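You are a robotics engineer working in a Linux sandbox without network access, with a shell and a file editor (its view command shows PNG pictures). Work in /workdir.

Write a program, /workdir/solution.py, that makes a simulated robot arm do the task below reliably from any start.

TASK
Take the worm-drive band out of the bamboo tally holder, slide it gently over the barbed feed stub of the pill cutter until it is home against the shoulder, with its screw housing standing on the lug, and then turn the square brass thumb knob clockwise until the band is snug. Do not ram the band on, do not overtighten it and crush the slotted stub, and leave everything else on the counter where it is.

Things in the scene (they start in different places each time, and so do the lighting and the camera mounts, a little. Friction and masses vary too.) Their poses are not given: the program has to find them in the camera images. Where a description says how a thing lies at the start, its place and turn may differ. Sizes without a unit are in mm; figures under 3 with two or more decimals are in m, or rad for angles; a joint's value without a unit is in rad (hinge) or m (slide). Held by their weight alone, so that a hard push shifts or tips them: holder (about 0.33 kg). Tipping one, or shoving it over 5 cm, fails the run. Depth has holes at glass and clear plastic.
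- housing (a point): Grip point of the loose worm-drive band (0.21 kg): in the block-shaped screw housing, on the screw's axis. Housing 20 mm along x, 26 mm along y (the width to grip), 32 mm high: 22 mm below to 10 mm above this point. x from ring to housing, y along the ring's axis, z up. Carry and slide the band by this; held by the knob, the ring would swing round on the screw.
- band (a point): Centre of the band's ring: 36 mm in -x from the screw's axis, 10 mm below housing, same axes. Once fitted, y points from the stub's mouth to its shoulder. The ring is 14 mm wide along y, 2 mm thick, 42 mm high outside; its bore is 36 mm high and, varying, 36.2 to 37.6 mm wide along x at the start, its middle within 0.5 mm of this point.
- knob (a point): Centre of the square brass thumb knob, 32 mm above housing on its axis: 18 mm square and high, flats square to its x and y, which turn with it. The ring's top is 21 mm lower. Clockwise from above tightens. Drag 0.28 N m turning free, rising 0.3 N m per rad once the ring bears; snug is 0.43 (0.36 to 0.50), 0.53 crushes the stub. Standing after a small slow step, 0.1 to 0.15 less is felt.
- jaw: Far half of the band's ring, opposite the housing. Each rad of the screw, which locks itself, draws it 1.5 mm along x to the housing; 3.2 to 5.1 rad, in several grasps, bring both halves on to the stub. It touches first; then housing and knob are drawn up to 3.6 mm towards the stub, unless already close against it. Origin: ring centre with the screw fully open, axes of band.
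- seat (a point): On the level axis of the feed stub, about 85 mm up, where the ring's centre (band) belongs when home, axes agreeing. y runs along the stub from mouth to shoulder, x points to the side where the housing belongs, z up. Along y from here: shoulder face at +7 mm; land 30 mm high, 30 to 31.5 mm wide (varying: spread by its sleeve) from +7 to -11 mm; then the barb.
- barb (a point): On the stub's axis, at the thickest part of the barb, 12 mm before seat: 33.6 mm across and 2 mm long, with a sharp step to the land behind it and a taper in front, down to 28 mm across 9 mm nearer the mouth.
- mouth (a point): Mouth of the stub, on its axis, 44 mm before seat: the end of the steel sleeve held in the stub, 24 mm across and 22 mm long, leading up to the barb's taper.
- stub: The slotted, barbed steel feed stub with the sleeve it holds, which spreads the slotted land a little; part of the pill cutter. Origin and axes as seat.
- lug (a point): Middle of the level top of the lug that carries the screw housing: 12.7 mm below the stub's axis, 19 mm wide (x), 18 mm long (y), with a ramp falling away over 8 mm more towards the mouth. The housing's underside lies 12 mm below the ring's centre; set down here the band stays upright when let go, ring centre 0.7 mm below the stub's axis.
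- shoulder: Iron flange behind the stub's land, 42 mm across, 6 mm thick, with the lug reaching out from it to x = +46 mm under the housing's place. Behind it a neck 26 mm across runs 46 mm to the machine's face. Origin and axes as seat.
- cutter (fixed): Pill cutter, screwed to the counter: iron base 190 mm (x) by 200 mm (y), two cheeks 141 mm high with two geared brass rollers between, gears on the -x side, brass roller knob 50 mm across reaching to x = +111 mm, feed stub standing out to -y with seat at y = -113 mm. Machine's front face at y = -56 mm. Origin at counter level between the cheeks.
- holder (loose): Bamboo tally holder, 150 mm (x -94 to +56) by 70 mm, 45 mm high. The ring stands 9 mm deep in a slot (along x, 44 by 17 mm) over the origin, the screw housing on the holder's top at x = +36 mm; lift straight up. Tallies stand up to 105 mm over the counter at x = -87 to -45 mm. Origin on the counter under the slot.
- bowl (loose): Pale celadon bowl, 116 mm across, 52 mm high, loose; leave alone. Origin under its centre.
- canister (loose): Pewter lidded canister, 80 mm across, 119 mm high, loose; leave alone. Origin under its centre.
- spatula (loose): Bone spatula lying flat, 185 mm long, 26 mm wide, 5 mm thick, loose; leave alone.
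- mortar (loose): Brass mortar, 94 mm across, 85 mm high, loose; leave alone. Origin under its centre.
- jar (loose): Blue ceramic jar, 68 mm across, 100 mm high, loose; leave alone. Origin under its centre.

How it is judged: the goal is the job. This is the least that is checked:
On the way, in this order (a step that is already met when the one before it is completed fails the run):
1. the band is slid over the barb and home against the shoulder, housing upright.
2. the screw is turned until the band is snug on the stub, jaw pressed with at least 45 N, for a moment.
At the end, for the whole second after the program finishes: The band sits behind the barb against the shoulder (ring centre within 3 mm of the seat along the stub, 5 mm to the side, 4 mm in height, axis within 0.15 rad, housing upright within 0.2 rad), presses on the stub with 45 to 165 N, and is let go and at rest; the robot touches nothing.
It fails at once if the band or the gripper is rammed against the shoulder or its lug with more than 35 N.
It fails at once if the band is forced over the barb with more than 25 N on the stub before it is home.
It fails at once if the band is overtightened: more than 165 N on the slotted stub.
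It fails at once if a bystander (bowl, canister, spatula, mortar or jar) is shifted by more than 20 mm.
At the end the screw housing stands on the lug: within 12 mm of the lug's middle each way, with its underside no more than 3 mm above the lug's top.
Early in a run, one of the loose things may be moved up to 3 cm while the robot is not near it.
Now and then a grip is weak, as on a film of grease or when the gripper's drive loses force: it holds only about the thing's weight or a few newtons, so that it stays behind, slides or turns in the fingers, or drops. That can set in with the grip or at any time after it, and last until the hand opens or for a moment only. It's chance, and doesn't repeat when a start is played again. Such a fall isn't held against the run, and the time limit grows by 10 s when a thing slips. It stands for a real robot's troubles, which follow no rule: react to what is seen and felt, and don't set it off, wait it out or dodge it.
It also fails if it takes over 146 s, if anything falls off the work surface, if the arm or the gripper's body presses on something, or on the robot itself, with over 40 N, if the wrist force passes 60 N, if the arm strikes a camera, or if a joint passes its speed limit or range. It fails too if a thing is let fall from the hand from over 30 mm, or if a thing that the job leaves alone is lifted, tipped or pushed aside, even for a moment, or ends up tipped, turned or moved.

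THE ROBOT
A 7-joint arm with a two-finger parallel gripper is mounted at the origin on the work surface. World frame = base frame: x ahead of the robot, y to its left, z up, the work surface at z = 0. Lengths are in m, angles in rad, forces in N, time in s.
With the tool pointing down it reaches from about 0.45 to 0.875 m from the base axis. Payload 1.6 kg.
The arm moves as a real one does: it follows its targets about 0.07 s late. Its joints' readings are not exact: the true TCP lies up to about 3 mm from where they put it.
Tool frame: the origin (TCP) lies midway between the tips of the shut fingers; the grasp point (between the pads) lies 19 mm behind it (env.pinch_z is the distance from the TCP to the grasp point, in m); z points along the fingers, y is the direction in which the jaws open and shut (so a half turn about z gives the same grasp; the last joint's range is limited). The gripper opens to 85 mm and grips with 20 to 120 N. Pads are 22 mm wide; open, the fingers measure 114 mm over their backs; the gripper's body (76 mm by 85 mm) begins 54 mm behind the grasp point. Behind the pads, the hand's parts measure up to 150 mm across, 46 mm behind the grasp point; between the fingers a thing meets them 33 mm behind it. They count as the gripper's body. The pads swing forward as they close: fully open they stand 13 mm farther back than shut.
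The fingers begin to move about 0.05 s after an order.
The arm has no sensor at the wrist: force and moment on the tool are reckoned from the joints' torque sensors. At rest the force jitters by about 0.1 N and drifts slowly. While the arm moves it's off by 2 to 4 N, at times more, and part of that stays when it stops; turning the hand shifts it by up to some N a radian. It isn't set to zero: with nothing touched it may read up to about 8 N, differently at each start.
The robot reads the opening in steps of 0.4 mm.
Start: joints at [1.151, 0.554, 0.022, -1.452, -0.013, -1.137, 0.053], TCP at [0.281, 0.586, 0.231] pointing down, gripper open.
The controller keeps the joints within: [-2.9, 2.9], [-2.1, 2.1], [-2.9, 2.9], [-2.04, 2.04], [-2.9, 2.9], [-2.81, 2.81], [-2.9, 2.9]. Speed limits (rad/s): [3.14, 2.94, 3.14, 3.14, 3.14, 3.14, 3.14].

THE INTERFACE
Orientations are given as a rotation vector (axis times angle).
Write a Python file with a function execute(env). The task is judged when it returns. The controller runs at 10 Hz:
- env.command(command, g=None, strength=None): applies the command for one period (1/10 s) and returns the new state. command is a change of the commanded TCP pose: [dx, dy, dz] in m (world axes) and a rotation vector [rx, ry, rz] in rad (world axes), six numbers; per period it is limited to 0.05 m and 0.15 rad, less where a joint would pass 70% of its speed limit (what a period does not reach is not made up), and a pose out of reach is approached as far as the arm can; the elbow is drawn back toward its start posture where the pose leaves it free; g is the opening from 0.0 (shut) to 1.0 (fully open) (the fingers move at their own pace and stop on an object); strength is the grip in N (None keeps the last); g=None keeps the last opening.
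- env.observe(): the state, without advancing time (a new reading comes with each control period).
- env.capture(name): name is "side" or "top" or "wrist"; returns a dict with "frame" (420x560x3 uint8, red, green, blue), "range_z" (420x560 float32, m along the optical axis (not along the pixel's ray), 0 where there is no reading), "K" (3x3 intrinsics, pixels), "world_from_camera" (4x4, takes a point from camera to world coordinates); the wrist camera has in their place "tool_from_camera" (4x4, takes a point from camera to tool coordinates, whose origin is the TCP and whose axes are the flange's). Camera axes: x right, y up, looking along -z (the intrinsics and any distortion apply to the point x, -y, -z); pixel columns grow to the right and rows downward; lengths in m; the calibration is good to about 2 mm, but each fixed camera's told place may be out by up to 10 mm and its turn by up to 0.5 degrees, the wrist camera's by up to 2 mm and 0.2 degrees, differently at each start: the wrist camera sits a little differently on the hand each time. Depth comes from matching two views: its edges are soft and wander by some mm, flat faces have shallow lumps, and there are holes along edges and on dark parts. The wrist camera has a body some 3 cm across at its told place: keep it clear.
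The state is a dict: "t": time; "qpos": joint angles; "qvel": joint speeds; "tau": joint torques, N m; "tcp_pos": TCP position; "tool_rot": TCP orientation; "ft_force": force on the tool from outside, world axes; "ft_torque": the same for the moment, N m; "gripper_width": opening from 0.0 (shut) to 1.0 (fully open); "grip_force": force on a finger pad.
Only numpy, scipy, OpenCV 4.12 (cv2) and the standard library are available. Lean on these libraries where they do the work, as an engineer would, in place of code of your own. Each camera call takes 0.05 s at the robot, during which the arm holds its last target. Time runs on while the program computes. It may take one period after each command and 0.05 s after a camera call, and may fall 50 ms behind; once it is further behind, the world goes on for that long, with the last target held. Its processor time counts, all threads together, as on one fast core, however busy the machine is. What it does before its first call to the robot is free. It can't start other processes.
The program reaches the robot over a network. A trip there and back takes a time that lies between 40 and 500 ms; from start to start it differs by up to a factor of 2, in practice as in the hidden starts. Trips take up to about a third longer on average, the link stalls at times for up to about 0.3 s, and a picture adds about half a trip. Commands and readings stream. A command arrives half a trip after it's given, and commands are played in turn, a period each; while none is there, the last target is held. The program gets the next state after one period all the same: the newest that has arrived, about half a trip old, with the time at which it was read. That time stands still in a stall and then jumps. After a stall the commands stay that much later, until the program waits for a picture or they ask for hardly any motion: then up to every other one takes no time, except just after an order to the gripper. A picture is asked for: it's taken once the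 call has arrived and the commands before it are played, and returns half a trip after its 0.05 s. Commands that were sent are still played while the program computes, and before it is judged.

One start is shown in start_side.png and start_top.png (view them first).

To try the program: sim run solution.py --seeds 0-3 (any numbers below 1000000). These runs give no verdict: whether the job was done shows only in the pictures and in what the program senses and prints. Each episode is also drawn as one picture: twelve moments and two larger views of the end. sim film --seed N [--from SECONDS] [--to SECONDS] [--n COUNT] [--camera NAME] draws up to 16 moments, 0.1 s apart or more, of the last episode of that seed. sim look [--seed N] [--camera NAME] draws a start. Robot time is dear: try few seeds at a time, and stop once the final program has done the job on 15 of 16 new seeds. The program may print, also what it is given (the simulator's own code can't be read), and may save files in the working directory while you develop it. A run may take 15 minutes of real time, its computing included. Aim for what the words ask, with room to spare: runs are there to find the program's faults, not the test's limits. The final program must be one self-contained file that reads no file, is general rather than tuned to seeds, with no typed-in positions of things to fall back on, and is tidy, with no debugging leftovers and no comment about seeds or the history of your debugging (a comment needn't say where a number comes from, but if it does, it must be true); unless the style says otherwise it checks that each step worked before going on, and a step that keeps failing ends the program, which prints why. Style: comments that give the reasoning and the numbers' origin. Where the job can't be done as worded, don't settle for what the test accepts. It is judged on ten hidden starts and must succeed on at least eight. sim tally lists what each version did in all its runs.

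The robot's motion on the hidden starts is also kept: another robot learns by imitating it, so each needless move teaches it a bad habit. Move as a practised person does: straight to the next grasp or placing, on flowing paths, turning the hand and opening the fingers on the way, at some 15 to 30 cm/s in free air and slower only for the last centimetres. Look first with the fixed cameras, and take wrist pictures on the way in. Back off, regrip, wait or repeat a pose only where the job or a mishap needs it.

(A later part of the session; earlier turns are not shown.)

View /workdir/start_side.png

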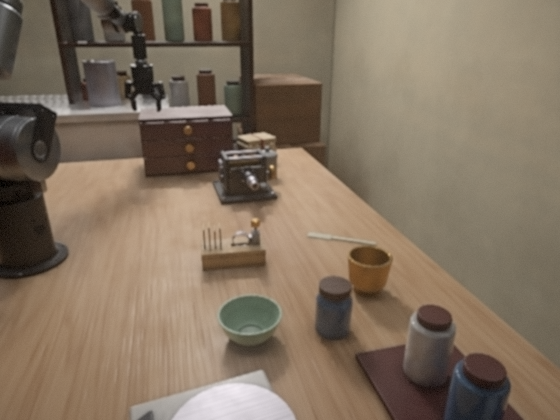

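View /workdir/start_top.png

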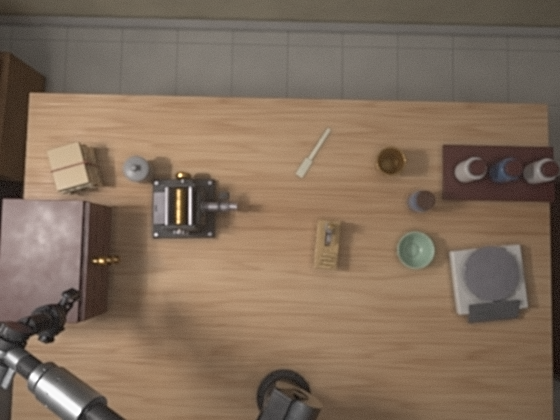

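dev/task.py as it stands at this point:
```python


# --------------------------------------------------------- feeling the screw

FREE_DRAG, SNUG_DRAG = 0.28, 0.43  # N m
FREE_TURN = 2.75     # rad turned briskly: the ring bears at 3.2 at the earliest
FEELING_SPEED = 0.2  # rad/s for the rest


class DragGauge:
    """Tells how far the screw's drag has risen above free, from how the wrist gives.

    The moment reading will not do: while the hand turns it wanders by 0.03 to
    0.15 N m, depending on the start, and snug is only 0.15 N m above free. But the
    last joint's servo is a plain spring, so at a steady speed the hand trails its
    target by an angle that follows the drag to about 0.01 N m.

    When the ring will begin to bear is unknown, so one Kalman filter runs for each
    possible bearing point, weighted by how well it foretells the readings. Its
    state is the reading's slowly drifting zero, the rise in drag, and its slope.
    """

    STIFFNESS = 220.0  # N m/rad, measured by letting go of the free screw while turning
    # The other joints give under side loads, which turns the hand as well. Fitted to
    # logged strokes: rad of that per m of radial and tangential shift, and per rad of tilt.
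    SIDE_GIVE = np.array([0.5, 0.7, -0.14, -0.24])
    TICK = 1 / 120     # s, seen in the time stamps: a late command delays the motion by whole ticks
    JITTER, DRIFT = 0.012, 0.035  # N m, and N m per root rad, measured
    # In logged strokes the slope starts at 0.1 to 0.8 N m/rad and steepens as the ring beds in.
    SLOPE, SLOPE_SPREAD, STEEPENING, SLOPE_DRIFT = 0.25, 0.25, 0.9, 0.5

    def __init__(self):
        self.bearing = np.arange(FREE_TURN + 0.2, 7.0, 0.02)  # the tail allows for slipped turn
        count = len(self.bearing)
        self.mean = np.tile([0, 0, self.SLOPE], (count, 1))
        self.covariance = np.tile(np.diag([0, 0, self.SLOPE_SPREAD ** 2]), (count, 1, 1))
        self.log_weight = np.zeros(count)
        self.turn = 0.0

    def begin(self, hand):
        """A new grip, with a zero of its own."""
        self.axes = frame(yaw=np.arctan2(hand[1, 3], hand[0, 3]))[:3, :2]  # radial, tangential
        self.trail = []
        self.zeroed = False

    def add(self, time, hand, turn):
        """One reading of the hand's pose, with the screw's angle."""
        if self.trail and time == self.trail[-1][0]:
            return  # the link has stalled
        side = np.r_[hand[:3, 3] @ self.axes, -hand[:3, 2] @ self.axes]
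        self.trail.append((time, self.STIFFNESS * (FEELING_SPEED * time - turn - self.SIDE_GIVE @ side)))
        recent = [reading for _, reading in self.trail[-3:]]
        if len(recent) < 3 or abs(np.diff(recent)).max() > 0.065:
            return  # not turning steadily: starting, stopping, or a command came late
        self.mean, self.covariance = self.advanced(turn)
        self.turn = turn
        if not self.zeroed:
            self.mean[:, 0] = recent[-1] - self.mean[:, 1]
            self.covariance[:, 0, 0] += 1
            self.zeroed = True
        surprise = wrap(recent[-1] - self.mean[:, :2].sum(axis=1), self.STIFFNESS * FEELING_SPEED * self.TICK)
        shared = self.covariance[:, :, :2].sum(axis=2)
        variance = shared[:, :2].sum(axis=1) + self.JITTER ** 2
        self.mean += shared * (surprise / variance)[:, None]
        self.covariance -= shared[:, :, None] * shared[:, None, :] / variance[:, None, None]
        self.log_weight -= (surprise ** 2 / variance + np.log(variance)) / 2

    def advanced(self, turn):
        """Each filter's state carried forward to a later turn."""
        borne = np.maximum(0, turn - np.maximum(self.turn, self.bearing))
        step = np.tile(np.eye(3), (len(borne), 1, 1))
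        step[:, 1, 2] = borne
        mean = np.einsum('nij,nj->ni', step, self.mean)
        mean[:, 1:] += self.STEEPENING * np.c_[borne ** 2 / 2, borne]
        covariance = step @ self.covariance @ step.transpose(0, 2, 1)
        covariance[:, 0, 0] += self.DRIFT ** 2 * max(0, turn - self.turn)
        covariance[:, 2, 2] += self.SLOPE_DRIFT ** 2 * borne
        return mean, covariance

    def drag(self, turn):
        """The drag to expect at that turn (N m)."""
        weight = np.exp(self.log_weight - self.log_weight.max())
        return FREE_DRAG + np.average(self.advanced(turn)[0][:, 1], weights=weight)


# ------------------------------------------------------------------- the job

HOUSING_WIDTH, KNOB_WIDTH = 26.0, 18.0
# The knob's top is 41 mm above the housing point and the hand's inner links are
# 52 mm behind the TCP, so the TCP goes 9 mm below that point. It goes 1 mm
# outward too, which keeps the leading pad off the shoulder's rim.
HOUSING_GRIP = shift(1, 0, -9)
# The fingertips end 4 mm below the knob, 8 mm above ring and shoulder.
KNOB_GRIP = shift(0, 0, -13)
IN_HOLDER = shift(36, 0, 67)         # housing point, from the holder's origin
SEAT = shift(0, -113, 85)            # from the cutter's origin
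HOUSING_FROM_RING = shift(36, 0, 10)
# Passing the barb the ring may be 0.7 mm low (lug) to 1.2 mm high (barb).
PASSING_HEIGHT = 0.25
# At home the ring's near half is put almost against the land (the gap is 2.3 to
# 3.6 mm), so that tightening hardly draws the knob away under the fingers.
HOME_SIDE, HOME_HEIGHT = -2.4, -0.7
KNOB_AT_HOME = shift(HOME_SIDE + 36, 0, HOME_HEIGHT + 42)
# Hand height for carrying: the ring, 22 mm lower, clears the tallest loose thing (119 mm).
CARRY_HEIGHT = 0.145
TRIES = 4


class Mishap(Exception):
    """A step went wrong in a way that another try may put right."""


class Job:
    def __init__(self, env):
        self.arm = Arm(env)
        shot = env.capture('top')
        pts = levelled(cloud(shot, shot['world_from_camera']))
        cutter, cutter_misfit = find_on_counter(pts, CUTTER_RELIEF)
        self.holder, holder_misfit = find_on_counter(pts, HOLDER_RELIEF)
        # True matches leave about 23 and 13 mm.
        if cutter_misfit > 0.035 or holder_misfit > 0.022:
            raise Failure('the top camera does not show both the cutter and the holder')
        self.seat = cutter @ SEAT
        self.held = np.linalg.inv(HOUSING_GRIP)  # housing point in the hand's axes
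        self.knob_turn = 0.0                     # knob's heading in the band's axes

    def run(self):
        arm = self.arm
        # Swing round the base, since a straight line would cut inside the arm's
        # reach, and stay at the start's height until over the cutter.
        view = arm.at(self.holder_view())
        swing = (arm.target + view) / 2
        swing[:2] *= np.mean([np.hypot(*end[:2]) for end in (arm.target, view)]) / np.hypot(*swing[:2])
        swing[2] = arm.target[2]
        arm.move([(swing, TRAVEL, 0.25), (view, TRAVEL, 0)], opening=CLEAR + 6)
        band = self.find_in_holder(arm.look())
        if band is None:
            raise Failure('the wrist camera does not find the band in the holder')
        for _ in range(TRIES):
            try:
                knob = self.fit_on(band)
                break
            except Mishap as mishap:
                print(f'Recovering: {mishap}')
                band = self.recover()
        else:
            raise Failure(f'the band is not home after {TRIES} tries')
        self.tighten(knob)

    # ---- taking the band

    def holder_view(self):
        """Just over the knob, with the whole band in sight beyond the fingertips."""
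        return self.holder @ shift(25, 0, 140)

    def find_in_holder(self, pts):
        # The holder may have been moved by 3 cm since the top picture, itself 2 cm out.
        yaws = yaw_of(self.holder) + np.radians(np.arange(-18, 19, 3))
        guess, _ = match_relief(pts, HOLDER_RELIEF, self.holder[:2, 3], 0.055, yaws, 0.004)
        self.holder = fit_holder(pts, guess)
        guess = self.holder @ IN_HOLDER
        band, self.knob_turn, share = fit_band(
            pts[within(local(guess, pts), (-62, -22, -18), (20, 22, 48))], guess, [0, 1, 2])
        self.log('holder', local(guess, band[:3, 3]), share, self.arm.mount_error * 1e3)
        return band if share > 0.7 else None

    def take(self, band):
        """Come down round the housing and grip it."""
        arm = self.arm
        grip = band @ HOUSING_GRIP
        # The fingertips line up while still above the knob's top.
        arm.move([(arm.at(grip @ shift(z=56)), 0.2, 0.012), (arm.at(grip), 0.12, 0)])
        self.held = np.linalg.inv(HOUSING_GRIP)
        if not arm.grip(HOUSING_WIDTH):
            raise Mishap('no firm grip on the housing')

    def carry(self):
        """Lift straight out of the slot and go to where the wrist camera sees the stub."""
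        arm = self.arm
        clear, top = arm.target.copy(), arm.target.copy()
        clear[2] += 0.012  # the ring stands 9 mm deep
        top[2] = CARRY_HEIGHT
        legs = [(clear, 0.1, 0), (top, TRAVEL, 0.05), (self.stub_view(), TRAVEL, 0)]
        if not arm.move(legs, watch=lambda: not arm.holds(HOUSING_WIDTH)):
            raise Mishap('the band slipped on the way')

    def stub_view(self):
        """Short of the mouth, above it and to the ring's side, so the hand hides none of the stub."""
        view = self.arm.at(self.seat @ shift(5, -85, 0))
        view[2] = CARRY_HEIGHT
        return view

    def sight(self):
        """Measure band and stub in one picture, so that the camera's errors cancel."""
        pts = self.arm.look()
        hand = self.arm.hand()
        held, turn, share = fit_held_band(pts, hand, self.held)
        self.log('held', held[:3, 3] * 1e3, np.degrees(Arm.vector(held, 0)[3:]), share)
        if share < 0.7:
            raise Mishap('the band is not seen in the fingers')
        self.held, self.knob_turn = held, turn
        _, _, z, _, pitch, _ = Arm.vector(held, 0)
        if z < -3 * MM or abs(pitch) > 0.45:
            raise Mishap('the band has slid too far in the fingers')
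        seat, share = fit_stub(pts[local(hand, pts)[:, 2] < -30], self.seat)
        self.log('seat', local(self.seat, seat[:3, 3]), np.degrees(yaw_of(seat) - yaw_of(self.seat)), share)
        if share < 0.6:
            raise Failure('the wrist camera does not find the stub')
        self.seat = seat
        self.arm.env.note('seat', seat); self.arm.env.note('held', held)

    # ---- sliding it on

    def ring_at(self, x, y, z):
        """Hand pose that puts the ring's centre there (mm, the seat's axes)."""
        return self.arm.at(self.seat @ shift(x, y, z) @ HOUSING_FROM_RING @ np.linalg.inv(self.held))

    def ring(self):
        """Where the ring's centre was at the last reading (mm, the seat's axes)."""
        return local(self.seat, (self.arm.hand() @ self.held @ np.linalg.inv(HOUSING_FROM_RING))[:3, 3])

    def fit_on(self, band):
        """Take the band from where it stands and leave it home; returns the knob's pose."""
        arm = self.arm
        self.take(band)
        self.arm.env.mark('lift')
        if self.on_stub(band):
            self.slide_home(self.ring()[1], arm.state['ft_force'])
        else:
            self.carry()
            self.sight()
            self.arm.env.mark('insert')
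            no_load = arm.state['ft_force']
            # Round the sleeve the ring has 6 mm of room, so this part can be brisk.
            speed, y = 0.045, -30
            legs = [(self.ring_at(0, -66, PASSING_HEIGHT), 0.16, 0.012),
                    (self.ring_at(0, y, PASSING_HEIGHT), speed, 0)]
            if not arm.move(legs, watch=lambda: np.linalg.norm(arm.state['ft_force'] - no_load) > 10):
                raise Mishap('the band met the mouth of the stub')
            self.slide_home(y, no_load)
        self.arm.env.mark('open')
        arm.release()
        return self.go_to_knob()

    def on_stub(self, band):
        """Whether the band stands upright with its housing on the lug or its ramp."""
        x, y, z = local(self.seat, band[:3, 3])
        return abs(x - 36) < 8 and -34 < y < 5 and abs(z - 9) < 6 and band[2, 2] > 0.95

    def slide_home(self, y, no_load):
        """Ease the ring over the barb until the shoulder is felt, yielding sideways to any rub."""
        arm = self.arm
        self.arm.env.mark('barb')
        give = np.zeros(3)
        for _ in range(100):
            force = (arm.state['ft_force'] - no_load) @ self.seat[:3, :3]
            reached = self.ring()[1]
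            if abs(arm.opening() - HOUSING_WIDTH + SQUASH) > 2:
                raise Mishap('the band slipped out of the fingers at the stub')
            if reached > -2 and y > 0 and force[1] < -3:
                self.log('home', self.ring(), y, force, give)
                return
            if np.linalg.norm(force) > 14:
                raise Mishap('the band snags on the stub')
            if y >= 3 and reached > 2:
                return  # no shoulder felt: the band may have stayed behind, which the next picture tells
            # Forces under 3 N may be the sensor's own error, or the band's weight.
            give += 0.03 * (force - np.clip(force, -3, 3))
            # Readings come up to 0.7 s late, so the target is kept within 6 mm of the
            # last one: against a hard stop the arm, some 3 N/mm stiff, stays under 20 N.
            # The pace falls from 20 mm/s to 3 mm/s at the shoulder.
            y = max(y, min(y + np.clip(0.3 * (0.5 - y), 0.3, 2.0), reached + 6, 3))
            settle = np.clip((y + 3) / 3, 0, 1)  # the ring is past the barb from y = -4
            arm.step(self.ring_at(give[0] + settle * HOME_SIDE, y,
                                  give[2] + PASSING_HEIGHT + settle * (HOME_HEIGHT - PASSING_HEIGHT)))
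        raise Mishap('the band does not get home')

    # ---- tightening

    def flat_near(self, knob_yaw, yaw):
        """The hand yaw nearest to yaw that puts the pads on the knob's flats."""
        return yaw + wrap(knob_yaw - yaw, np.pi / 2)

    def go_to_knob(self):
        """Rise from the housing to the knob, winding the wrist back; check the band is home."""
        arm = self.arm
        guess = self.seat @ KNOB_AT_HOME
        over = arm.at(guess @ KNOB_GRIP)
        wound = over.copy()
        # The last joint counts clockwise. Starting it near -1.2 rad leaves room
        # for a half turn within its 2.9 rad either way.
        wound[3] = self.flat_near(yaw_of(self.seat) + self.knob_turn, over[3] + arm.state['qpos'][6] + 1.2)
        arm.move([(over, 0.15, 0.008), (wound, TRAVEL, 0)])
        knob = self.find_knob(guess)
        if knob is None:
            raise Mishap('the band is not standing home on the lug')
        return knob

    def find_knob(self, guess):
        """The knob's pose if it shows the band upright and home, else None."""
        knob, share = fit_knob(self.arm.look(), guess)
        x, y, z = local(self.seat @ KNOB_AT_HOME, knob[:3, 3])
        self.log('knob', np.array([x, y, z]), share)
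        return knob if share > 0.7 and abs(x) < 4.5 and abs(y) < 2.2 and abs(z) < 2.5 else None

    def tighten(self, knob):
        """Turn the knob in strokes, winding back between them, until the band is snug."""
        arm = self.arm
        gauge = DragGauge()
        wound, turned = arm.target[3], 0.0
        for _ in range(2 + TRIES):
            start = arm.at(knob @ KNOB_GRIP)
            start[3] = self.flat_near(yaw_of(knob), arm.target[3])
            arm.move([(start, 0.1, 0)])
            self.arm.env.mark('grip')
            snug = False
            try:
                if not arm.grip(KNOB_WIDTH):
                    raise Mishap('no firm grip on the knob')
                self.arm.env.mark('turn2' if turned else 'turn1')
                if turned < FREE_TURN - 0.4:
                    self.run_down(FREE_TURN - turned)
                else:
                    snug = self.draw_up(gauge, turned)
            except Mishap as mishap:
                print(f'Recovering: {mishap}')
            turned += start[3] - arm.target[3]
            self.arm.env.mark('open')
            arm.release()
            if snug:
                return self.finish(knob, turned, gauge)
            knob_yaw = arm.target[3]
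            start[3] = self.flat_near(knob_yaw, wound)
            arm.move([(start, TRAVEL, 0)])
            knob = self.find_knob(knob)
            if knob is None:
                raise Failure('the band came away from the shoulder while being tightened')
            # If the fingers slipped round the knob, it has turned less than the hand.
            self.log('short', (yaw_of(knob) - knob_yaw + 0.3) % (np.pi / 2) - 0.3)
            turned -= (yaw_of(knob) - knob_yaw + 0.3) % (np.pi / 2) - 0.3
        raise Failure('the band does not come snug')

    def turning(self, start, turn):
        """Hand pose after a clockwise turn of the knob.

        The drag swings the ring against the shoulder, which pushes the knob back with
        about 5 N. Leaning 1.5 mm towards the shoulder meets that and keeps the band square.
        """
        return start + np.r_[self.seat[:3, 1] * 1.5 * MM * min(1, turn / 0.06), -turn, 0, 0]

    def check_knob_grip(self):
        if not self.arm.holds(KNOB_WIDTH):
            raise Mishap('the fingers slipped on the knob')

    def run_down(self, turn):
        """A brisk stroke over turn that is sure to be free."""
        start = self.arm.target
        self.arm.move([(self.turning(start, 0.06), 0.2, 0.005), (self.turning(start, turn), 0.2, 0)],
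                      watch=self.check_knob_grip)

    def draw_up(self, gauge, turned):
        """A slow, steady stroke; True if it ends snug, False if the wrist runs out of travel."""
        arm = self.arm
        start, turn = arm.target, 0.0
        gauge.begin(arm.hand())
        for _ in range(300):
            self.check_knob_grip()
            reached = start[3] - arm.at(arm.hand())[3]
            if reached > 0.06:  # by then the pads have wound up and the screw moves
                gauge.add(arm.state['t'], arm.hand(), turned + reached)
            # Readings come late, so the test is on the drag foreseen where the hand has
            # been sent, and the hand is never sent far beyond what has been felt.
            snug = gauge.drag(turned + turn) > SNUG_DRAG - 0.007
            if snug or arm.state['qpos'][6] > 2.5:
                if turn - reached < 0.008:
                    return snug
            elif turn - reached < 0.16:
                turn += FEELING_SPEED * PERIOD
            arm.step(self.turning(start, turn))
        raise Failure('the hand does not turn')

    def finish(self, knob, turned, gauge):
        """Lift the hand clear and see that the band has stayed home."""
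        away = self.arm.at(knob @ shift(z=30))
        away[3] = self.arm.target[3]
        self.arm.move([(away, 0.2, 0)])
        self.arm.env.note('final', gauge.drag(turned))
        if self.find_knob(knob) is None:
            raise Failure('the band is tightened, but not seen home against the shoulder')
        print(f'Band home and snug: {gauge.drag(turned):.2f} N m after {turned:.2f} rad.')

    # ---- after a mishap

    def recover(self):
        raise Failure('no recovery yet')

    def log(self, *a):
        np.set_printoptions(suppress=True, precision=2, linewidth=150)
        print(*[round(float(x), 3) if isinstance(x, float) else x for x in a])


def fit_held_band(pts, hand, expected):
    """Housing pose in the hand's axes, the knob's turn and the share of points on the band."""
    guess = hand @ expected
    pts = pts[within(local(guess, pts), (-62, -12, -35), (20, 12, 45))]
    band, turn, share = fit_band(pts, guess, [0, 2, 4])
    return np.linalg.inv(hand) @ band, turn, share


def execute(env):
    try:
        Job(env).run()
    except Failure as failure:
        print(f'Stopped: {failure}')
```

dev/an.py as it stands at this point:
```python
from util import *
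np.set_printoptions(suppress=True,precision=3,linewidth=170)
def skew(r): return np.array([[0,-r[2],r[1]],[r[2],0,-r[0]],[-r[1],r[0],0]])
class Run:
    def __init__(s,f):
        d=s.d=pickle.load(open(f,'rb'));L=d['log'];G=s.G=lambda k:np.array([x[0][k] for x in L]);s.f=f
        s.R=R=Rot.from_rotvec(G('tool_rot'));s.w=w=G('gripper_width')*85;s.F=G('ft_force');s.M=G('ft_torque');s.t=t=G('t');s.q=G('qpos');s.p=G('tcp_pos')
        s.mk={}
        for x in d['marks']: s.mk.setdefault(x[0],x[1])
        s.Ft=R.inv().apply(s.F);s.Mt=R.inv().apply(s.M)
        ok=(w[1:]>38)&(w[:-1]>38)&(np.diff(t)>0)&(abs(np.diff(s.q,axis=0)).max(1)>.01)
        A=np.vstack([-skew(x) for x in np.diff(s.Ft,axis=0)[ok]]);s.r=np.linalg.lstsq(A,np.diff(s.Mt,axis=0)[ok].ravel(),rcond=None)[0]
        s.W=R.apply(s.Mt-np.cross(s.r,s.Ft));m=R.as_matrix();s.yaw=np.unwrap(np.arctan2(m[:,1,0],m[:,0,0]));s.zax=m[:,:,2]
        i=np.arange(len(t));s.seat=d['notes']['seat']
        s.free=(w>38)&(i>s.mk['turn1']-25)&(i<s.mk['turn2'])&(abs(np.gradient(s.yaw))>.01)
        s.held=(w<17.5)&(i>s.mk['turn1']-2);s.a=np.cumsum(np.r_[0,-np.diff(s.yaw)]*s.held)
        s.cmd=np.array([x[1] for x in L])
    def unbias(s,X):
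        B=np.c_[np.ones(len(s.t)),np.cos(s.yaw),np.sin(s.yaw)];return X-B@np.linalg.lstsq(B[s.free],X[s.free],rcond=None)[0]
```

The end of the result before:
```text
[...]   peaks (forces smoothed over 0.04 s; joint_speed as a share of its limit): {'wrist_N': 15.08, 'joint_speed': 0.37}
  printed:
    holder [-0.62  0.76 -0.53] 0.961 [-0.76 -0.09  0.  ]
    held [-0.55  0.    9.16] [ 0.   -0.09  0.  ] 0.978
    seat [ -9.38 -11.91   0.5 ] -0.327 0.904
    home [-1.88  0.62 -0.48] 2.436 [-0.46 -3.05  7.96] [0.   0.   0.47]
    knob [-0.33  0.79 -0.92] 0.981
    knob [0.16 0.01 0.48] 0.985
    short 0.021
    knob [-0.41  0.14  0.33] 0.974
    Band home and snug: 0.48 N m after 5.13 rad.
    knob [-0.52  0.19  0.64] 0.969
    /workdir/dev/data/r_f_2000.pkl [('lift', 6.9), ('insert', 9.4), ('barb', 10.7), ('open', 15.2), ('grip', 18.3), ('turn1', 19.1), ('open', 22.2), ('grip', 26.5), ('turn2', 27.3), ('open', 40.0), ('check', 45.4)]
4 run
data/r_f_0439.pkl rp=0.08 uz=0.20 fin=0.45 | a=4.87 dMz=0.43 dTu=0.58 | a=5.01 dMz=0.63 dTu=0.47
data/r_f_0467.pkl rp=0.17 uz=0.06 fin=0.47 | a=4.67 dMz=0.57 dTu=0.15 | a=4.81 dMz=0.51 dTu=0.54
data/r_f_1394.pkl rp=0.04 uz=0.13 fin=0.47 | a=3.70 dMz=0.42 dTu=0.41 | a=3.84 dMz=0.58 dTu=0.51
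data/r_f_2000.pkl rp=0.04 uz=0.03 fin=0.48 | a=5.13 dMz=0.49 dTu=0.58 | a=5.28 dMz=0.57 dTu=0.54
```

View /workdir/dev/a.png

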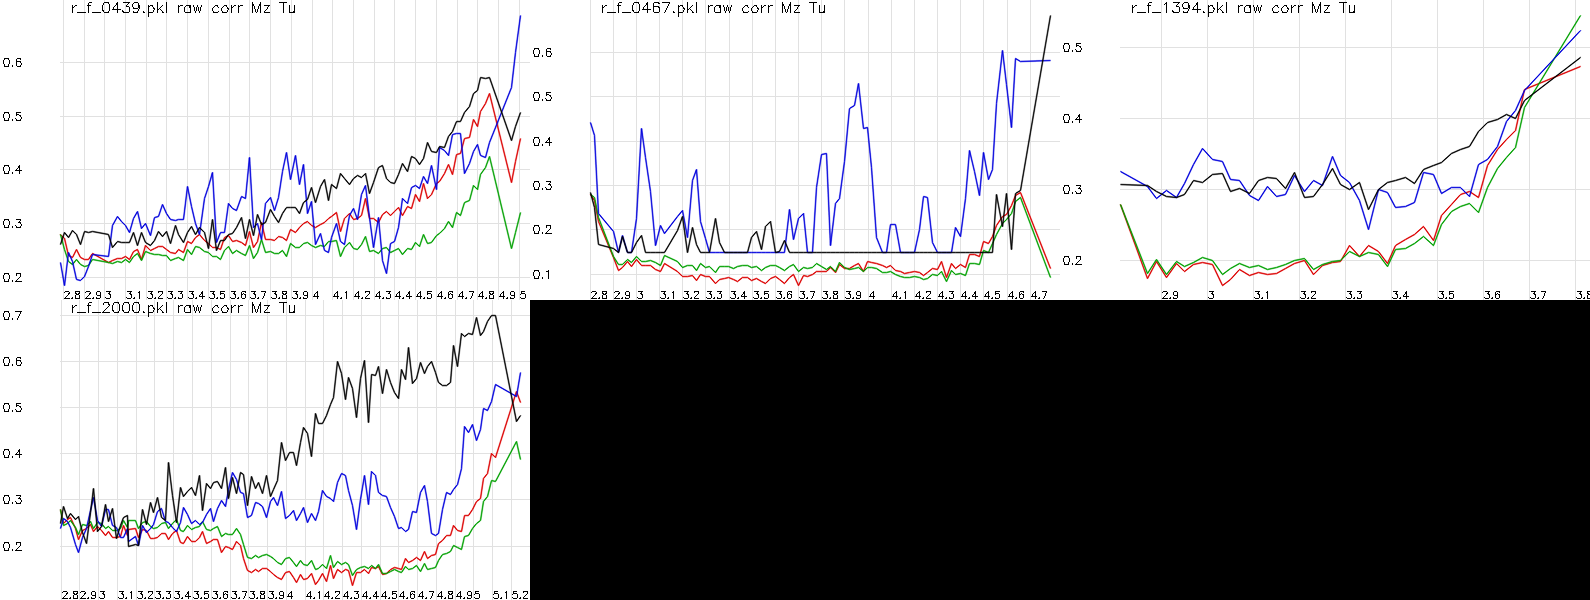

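```bash
cd /workdir/dev; cat > pl12.py <<'E'
from an import *
import sys
def unw(x,per):
    d=np.diff(x);d-=np.round(d/per)*per;return np.r_[0,np.cumsum(d)]
cols=[]
for f in sys.argv[1:]:
    r=Run(f);v=.2 if '_e_' not in f else .3;az=np.arctan2(r.p[:,1],r.p[:,0])[r.mk['turn1']];S=Rot.from_euler('z',az).as_matrix();X=np.c_[r.p@S[:,:2],r.zax@S[:,:2]]*1e3
    raw=(r.yaw+v*r.t)*1e3;st=abs(np.r_[9,np.diff(raw)])<.3;st&=np.r_[False,st[:-1]]&np.r_[False,np.diff(r.t)>0]
    i=np.arange(len(r.t));m=r.held&(i>r.mk['turn2']+10)&st&(i<r.mk.get('check',9999));a=r.a[m]
    l=unw(raw[m],v/.12);qv=np.gradient(r.q[m],r.t[m],axis=0)*1e3
    cols.append(plot([(f,a,l),('rad tan',a,X[m,:2]-X[m][0,:2]),('tilt',a,X[m,2:]-X[m][0,2:]),('qv1 3 5',a,qv[:,0:5:2]),('qv2 4 6',a,qv[:,1::2]),('F',a,r.unbias(r.F)[m]@S)],W=530,H=190))
cv2.imwrite('a.png',np.hstack(cols))
E
python3 pl12.py data/r_f_2000.pkl data/r_f_0439.pkl data/r_e_1034.pkl
```

View /workdir/dev/a.png

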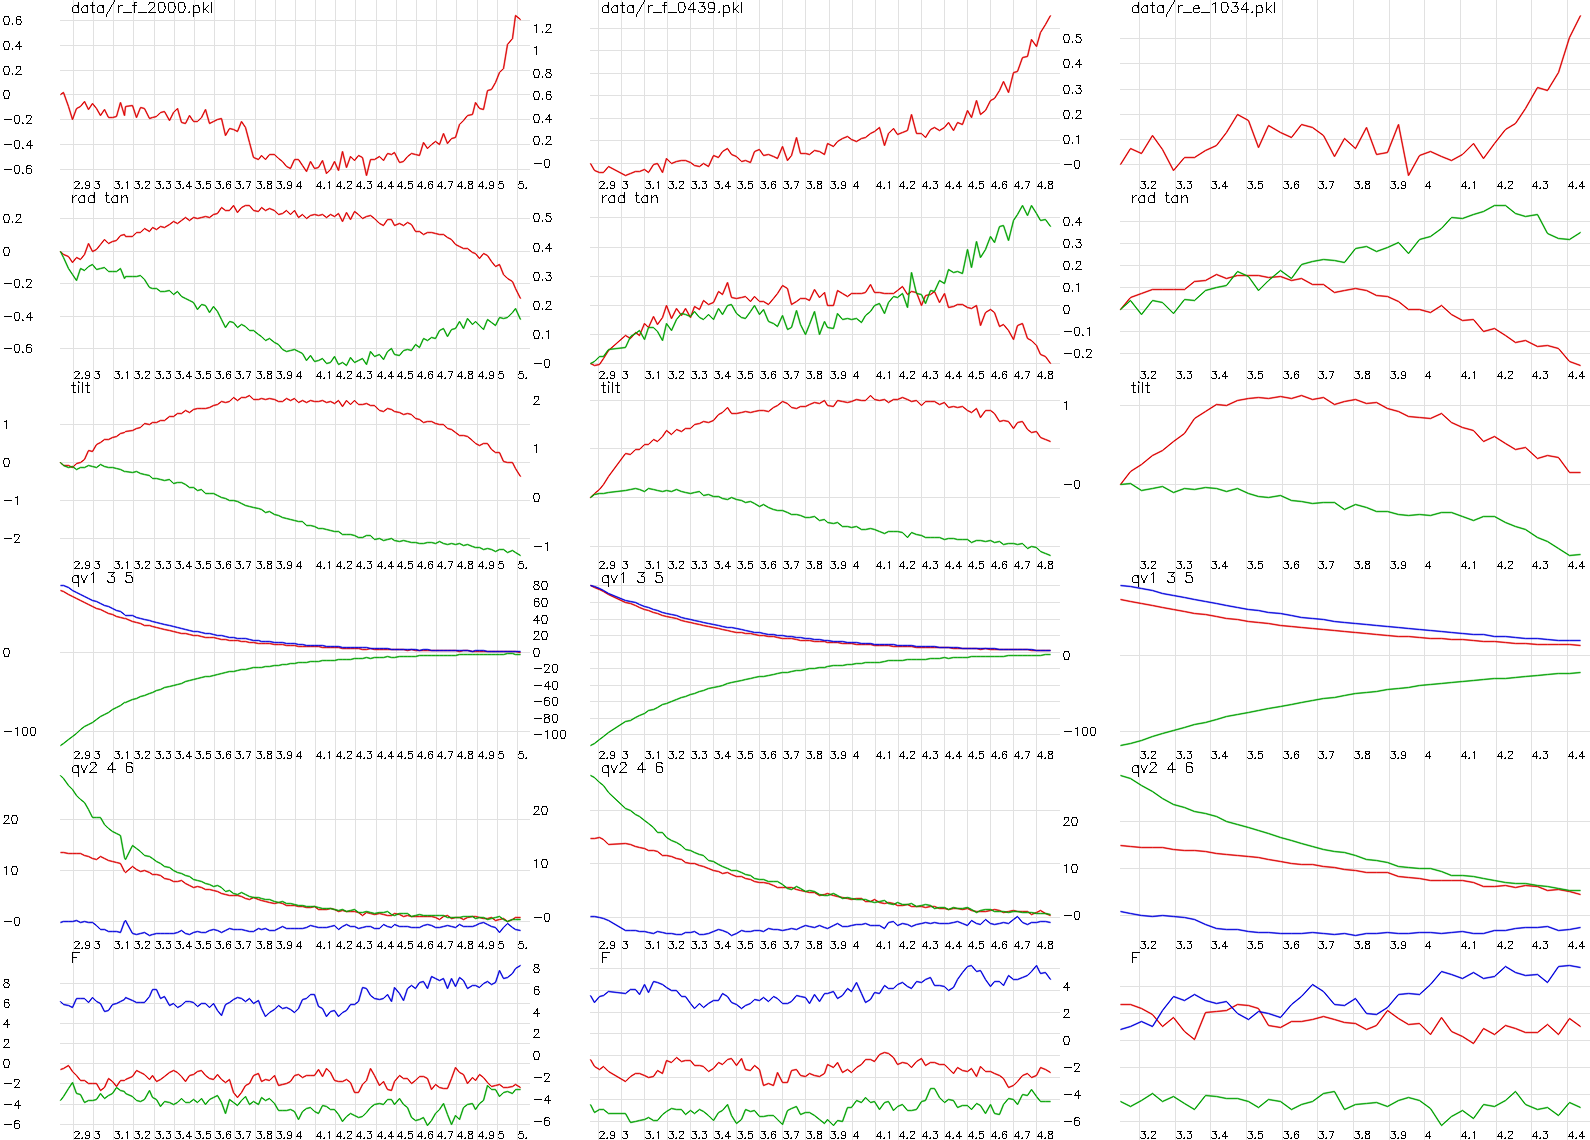

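```bash
cd /workdir/dev; cat > j3.py <<'E'
from an import *
r=Run('data/r_f_2000.pkl');m=(r.a>3.6)&(r.a<3.9)&r.held
print(np.c_[r.t,r.a,(r.yaw+.2*r.t)*1e3-(r.yaw+.2*r.t)[m][0]*1e3,r.unbias(r.M)[:,2],r.w,r.G('grip_force'),r.G('tau')[:,6]-r.M[:,2],r.G('qvel')[:,6]][m])
for f in sorted(glob.glob('data/r_f_*')):
    r=Run(f);i=np.arange(len(r.t));m=r.held&(i>r.mk['turn2']+8)&(i<r.mk['check']-30);d=np.diff((r.yaw+.2*r.t)[m])*1e3
    print(f,[(round(a,2),round(x,2)) for a,x in zip(r.a[m][1:].tolist(),d.tolist()) if abs(x)>.22])
E
python3 j3.py
```

```text
[[32.425  3.612  0.     0.253 16.07  81.338  0.125  0.174]
 [32.533  3.634  0.008  0.281 16.07  81.335  0.135  0.174]
 [32.642  3.656 -0.124  0.3   16.07  81.33   0.132  0.176]
 [32.742  3.676 -0.068  0.285 16.07  81.326  0.125  0.176]
 [32.833  3.694 -0.075  0.322 16.07  81.323  0.147  0.177]
 [32.933  3.714 -0.096  0.36  16.07  81.319  0.139  0.177]
 [33.033  3.734 -0.012  0.344 16.07  81.315  0.113  0.177]
 [33.133  3.754 -0.058  0.316 16.07  81.309  0.127  0.178]
 [33.233  3.774 -0.182  0.314 16.07  81.314  0.12   0.18 ]
 [33.333  3.794 -0.303  0.261 16.07  81.319  0.125  0.178]
 [33.442  3.816 -0.321  0.266 16.07  81.317  0.114  0.179]
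 [33.533  3.834 -0.29   0.294 16.07  81.321  0.129  0.18 ]
 [33.633  3.854 -0.315  0.292 16.07  81.319  0.117  0.18 ]
 [33.733  3.874 -0.282  0.285 16.07  81.32   0.13   0.181]
 [33.833  3.894 -0.277  0.261 16.07  81.322  0.13   0.181]]
data/r_f_0439.pkl [(2.96, 4.14), (2.98, 0.72), (4.87, 6.18), (4.87, 17.8), (4.87, 20.13), (4.87, 19.96), (4.87, 20.05), (4.87, 19.94)]
data/r_f_0467.pkl [(2.86, -0.34), (3.14, 1.38), (4.67, 8.81), (4.67, 18.86), (4.67, 20.06), (4.67, 20.1), (4.67, 18.22), (4.67, 20.07)]
data/r_f_1394.pkl [(3.69, 0.26), (3.7, 11.81), (3.7, 20.0), (3.7, 20.27), (3.7, 18.39)]
data/r_f_2000.pkl [(5.13, 3.29), (5.13, 14.15), (5.13, 21.75), (5.13, 20.05), (5.13, 20.02), (5.13, 20.03), (5.13, 19.93)]
```

```bash
cd /workdir/dev; cat > tune.py <<'E'
from an import *
import sys
from scipy.optimize import minimize
ns={};exec(open('vision.py').read()+open('motion.py').read()+open('task.py').read(),ns);G=ns['DragGauge']
D=[]
for f in sum([sorted(glob.glob(p)) for p in sys.argv[2:]],[]):
    try:r=Run(f)
    except Exception: continue
    v=.3 if '_e_' in f else .2;i=np.arange(len(r.t));k=r.mk['turn2'];end=k+np.argmin(r.held[k:]);m=(i>k)&(i<end)&(r.a>r.a[k]+.12)
    H=np.tile(np.eye(4),(len(i),1,1));H[:,:3,:3]=r.R.as_matrix()@np.diag([1,-1,-1]);H[:,:3,3]=r.p
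    if 'e_0439' in f: m&=r.a<4.44
    D.append((f,v,r.t[m],H[m],r.a[m]))
def run(par,show=False):
    G.JITTER,G.DRIFT,G.SLOPE,G.SLOPE_SPREAD,G.STEEPENING,G.SLOPE_DRIFT=np.abs(par[:6]);G.SIDE_GIVE=np.array(par[6:]);ll=0;errs=[]
    for f,v,t,H,a in D:
        ns['FEELING_SPEED']=v;g=G();g.begin(H[0]);pr=[];fl=[]
        for x in zip(t,H,a):
            g.add(*x);pr.append(g.drag(x[2]+.11) if show else 0);fl.append(g.drag(x[2]) if show else 0)
        ll+=np.logaddexp.reduce(g.log_weight)
        if show:
            j=np.argmax(np.array(pr)>.423);errs.append((f[7:13],round(float(np.interp(a[j]+.11,a,fl)),3),round(fl[-1],2)))
    if show:print(errs)
    return -ll
p0=[.012,.035,.25,.25,.9,.5,.5,.7,-.14,-.24]
print(run(p0,True))
if sys.argv[1]=='fit':
    o=minimize(lambda z:run(z*np.abs(p0)),np.sign(p0),method='L-BFGS-B',options=dict(maxiter=25,eps=1e-3));p=o.x*np.abs(p0);print(p,run(p,True))
else:
    for p in eval(sys.argv[1]):print(p,run(p,True))
E
OMP_NUM_THREADS=1 python3 tune.py fit 'data/r_[ef]_*'
```

```text
[('e_0182', 0.457, np.float64(0.53)), ('e_0439', 0.28, np.float64(0.28)), ('e_0467', 0.455, np.float64(0.56)), ('e_0827', 0.457, np.float64(0.48)), ('e_1034', 0.446, np.float64(0.47)), ('e_4354', 0.448, np.float64(0.5)), ('f_0439', 0.449, np.float64(0.45)), ('f_0467', 0.461, np.float64(0.47)), ('f_1394', 0.475, np.float64(0.47)), ('f_2000', 0.472, np.float64(0.48))]
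-2378.9680982737996
[('e_0182', 0.433, np.float64(0.45)), ('e_0439', 0.28, np.float64(0.28)), ('e_0467', 0.473, np.float64(0.51)), ('e_0827', 0.398, np.float64(0.4)), ('e_1034', 0.28, np.float64(0.31)), ('e_4354', 0.42, np.float64(0.42)), ('f_0439', 0.377, np.float64(0.38)), ('f_0467', 0.41, np.float64(0.41)), ('f_1394', 0.44, np.float64(0.44)), ('f_2000', 0.28, np.float64(0.27))]
[ 0.006  0.028  0.001  0.367  1.265  0.516  0.449  1.424 -0.168 -0.612] -2525.3347713890084
```

```bash
cd /workdir/dev; cat > j4.py <<'E'
from an import *
for f in sorted(glob.glob('data/r_[ef]_*')):
    r=Run(f);m=r.free;tl=r.zax[m][:,0]+1j*r.zax[m][:,1];y=r.yaw[m]
    c=np.linalg.lstsq(np.c_[np.ones(len(y)),np.exp(1j*y)],tl,rcond=None)[0]*1e3
    M=T(r.d['s0']);z0=(M[0,2]+1j*M[1,2])*np.exp(-1j*np.arctan2(M[1,0],M[0,0]))*1e3
    p=(r.p-r.d['s0']['tcp_pos']-r.cmd[:,:3])[m].mean(0)*1e3
    print(f,c.round(2),'initial tilt in hand axes',z0.round(2),p)
E
python3 j4.py
python3 - <<'E'
s=open('an.py').read()
s=s.replace("s.zax=m[:,:,2]","s.zax=m[:,:,2].copy()\n        if FIX and f[7] in 'abcdefk':\n            M=T(d['s0']);z=(M[0,2]+1j*M[1,2])*np.exp(1j*(s.yaw-np.arctan2(M[1,0],M[0,0])));s.zax[:,0]+=z.real;s.zax[:,1]+=z.imag").replace("def skew","FIX=True\ndef skew")
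open('an.py','w').write(s)
s=open('tune.py').read()
s=s.replace("H[:,:3,3]=r.p","H[:,:3,3]=r.p;H[:,:3,2]=-r.zax")
open('tune.py','w').write(s)
E
python3 reg.py | tail -6
```

```text
data/r_e_0182.pkl [0.59+0.7j 1.64-0.5j] initial tilt in hand axes (-1.15+0.06j) [0.613 0.644 0.803]
data/r_e_0439.pkl [0.61+0.89j 1.42-0.66j] initial tilt in hand axes (-1.01+0.05j) [0.494 1.111 0.576]
data/r_e_0467.pkl [0.5 +1.1j  1.89-0.32j] initial tilt in hand axes (-1.04+0.01j) [0.524 1.09  0.505]
data/r_e_0827.pkl [0.76+0.71j 1.65-0.56j] initial tilt in hand axes (-1.19+0.05j) [0.618 0.794 0.516]
data/r_e_1034.pkl [0.67+1.05j 1.46-0.98j] initial tilt in hand axes (-0.97+0.04j) [0.645 0.845 0.648]
data/r_e_4354.pkl [0.51+0.62j 1.55-0.38j] initial tilt in hand axes (-1.07+0.06j) [0.569 0.777 0.704]
data/r_f_0439.pkl [0.59+0.95j 1.28-0.72j] initial tilt in hand axes (-1.01+0.05j) [0.479 1.148 0.553]
data/r_f_0467.pkl [0.41+0.96j 1.7 -0.33j] initial tilt in hand axes (-1.04+0.01j) [0.49  1.053 0.419]
data/r_f_1394.pkl [0.38+1.12j 1.73-0.74j] initial tilt in hand axes (-1.09+0.08j) [0.512 0.829 0.536]
data/r_f_2000.pkl [0.52+1.09j 1.56-0.84j] initial tilt in hand axes (-1.13+0.06j) [0.621 0.853 0.721]
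rel [ 0.503  1.917 -0.225 -1.207  1.145] 0.4665108488645617 0.043848996992171395
    [('rel', 0.44, 0.05), ('rel', 0.61, 0.12), ('rel', 0.48, 0.09), ('rel', 0.3, 0.03), ('e_4354', 0.06, 0.06), ('e_0827', 0.14, 0.18), ('e_1034', 0.06, 0.11), ('e_0467', 0.11, 0.1), ('e_0439', 0.11, 0.03), ('e_0182', 0.06, 0.07), ('b_0164', 0.12, 0.16), ('a_0127', 0.07, 0.03), ('b_1394', 0.22, 0.13)]
strokes [-0.145  1.191  0.053 -0.785  0.   ] 0.10181794924388053 0.0633302178393089
    [('rel', 0.44, 0.42), ('rel', 0.61, 0.37), ('rel', 0.48, 0.38), ('rel', 0.3, 0.13), ('e_4354', 0.06, 0.05), ('e_0827', 0.14, 0.15), ('e_1034', 0.06, 0.08), ('e_0467', 0.11, 0.07), ('e_0439', 0.11, 0.05), ('e_0182', 0.06, 0.05), ('b_0164', 0.12, 0.1), ('a_0127', 0.07, 0.03), ('b_1394', 0.22, 0.18)]
all [-0.094  1.646  0.01  -1.029  0.967] 0.21840427644648264 0.062423018526192524
    [('rel', 0.44, 0.09), ('rel', 0.61, 0.18), ('rel', 0.48, 0.15), ('rel', 0.3, 0.07), ('e_4354', 0.06, 0.05), ('e_0827', 0.14, 0.16), ('e_1034', 0.06, 0.11), ('e_0467', 0.11, 0.07), ('e_0439', 0.11, 0.04), ('e_0182', 0.06, 0.05), ('b_0164', 0.12, 0.13), ('a_0127', 0.07, 0.03), ('b_1394', 0.22, 0.15)]
```

```bash
cd /workdir/dev; python3 - <<'E'
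s=open('an.py').read()
s=s.replace("z=(M[0,2]+1j*M[1,2])*np.exp(1j*(s.yaw-np.arctan2(M[1,0],M[0,0])))","z=-(1.6-.6j)*1e-3*np.exp(1j*s.yaw)")
open('an.py','w').write(s)
E
python3 reg.py | tail -6 | grep -v '^  '; cat > pl13.py <<'E'
from an import *
import sys
def unw(x,per):
    d=np.diff(x);d-=np.round(d/per)*per;return np.r_[0,np.cumsum(d)]
cols=[];CO=([0,0,0,0],[0,.85,0,-.52],[0,1.7,0,-1.05]);acc=[np.zeros(2) for c in CO];chi=np.zeros(3)
for f in sum([sorted(glob.glob(p)) for p in sys.argv[1:]],[]):
    try:r=Run(f)
    except Exception: continue
    v=.2 if '_e_' not in f else .3;az=np.arctan2(r.p[:,1],r.p[:,0])[r.mk['turn1']];S=Rot.from_euler('z',az).as_matrix();X=np.c_[r.p@S[:,:2],r.zax@S[:,:2]]*1e3
    raw=(r.yaw+v*r.t)*1e3;st=abs(np.r_[9,np.diff(raw)])<.3;st&=np.r_[False,st[:-1]]&np.r_[False,np.diff(r.t)>0]
    i=np.arange(len(r.t));k=r.mk['turn2'];m=(i>k)&(i<k+np.argmin(r.held[k:]))&st&(r.a>r.a[k]+.12)
    if 'e_0439' in f or m.sum()<10: continue
    a=r.a[m];l=unw(raw[m],v/.12);Mz=r.unbias(r.M)[m,2];sig=np.hypot(*r.r[:2])*.65;ys=[]
    C=sig**2*np.exp(-abs(a[:,None]-a)/.085)+.012**2*np.eye(len(a))+1+.02**2*np.minimum.outer(a-a[0],a-a[0]);Ci=np.linalg.inv(C)
    for j,c in enumerate(CO):
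        y=l-X[m]@c;y=y-np.median(y[(a<a[-1]-.55)&(a>a[-1]-1.0)]);ys.append(y*.25+.28);ysm=np.convolve(np.pad(y,2,'edge'),np.ones(5)/5,'valid');acc[j]+=[ysm@Ci@Mz,ysm@Ci@ysm]
    cols.append(plot([(f[5:]+' raw half full Mz',a,np.c_[(*ys,np.clip(Mz,.15,.65))])],W=400,H=260))
print([(round(x/y,3),round(y**-.5,3),round(x*x/y,1)) for x,y in acc])
cols+=[cols[0]*0]*(-len(cols)%4)
cv2.imwrite('a.png',np.vstack([np.hstack(cols[i:i+4]) for i in range(0,len(cols),4)]))
E
python3 pl13.py 'data/r_[ef]_*'
```

View /workdir/dev/a.png

```text
rel [ 0.406  1.835 -0.168 -1.182  0.886] 0.4665108488645617 0.05002891192307302
strokes [ 0.429  0.193 -0.105  0.218  0.   ] 0.10181794924388053 0.0609372605999077
all [ 0.209  0.432 -0.042  0.116  1.496] 0.21840427644648264 0.0722205223373614
[(np.float64(0.17), np.float64(0.015), np.float64(133.8)), (np.float64(0.158), np.float64(0.013), np.float64(142.8)), (np.float64(0.119), np.float64(0.011), np.float64(122.0))]
```

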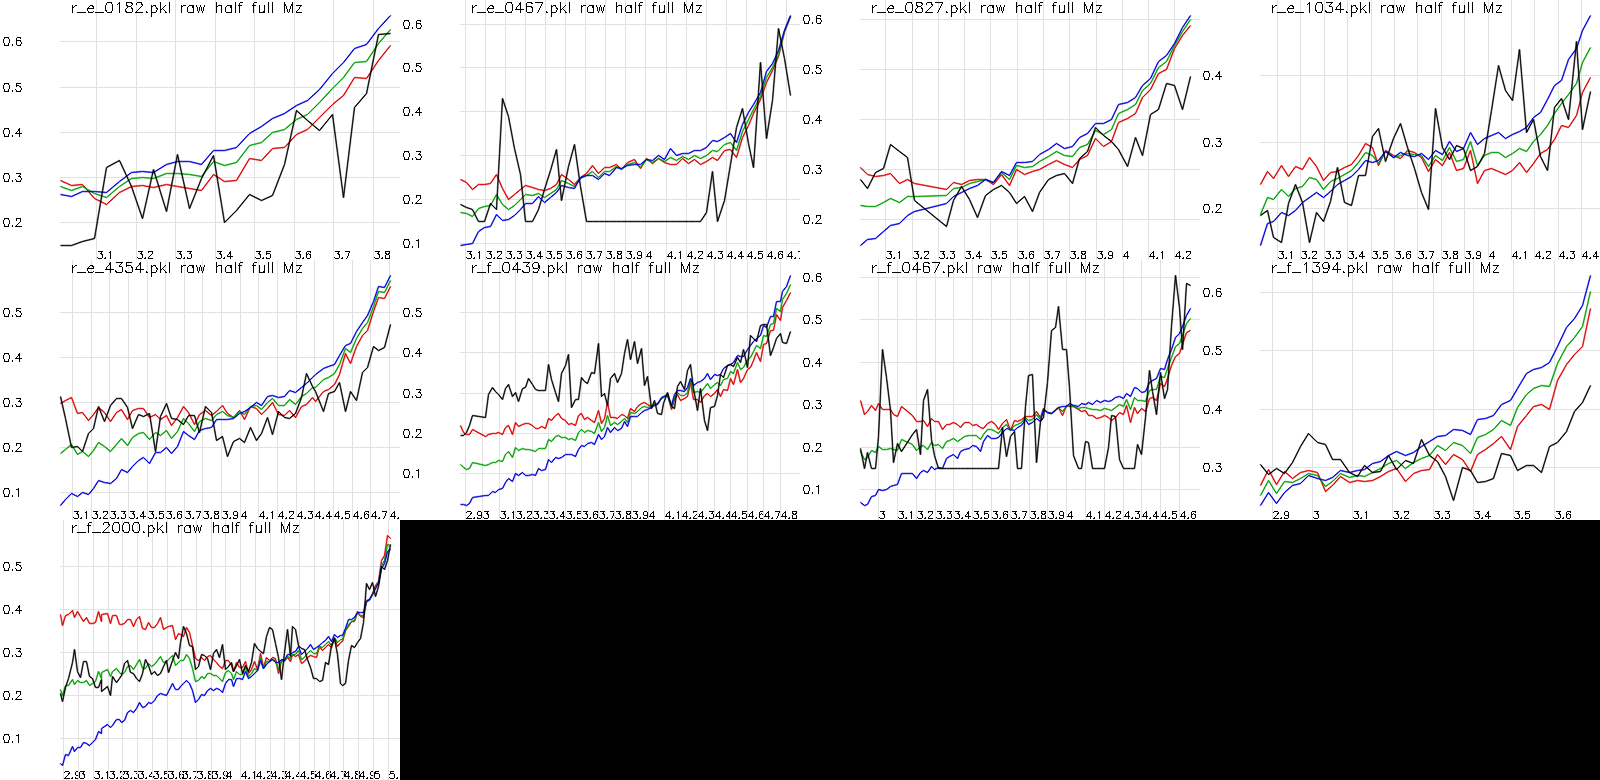

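```bash
cd /workdir/dev; sed -i 's/z=-(1.6-.6j)\*1e-3\*np.exp(1j\*s.yaw)/z=(M[0,2]+1j*M[1,2])*np.exp(1j*(s.yaw-np.arctan2(M[1,0],M[0,0])))/' an.py; python3 pl13.py 'data/r_[ef]_*'; sed -i 's/^p0=.*/p0=[.008,.03,.25,.25,1.5,.5,.1,1.7,-.05,-1.05]/' tune.py; OMP_NUM_THREADS=1 python3 tune.py fit 'data/r_[ef]_*'
```

View /workdir/dev/a.png

```text
[(np.float64(0.17), np.float64(0.015), np.float64(133.8)), (np.float64(0.194), np.float64(0.016), np.float64(140.6)), (np.float64(0.215), np.float64(0.018), np.float64(142.2))]
[('e_0182', 0.439, np.float64(0.52)), ('e_0439', 0.28, np.float64(0.28)), ('e_0467', 0.448, np.float64(0.55)), ('e_0827', 0.45, np.float64(0.48)), ('e_1034', 0.426, np.float64(0.48)), ('e_4354', 0.453, np.float64(0.52)), ('f_0439', 0.435, np.float64(0.46)), ('f_0467', 0.461, np.float64(0.47)), ('f_1394', 0.419, np.float64(0.47)), ('f_2000', 0.447, np.float64(0.49))]
-2537.7294067456014
[('e_0182', 0.457, np.float64(0.52)), ('e_0439', 0.28, np.float64(0.28)), ('e_0467', 0.45, np.float64(0.55)), ('e_0827', 0.454, np.float64(0.48)), ('e_1034', 0.418, np.float64(0.42)), ('e_4354', 0.458, np.float64(0.52)), ('f_0439', 0.438, np.float64(0.46)), ('f_0467', 0.468, np.float64(0.47)), ('f_1394', 0.468, np.float64(0.47)), ('f_2000', 0.459, np.float64(0.48))]
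[ 0.006  0.019  0.074  0.33   1.173  0.453  0.069  1.857 -0.01  -1.148] -2590.3450448885565
```

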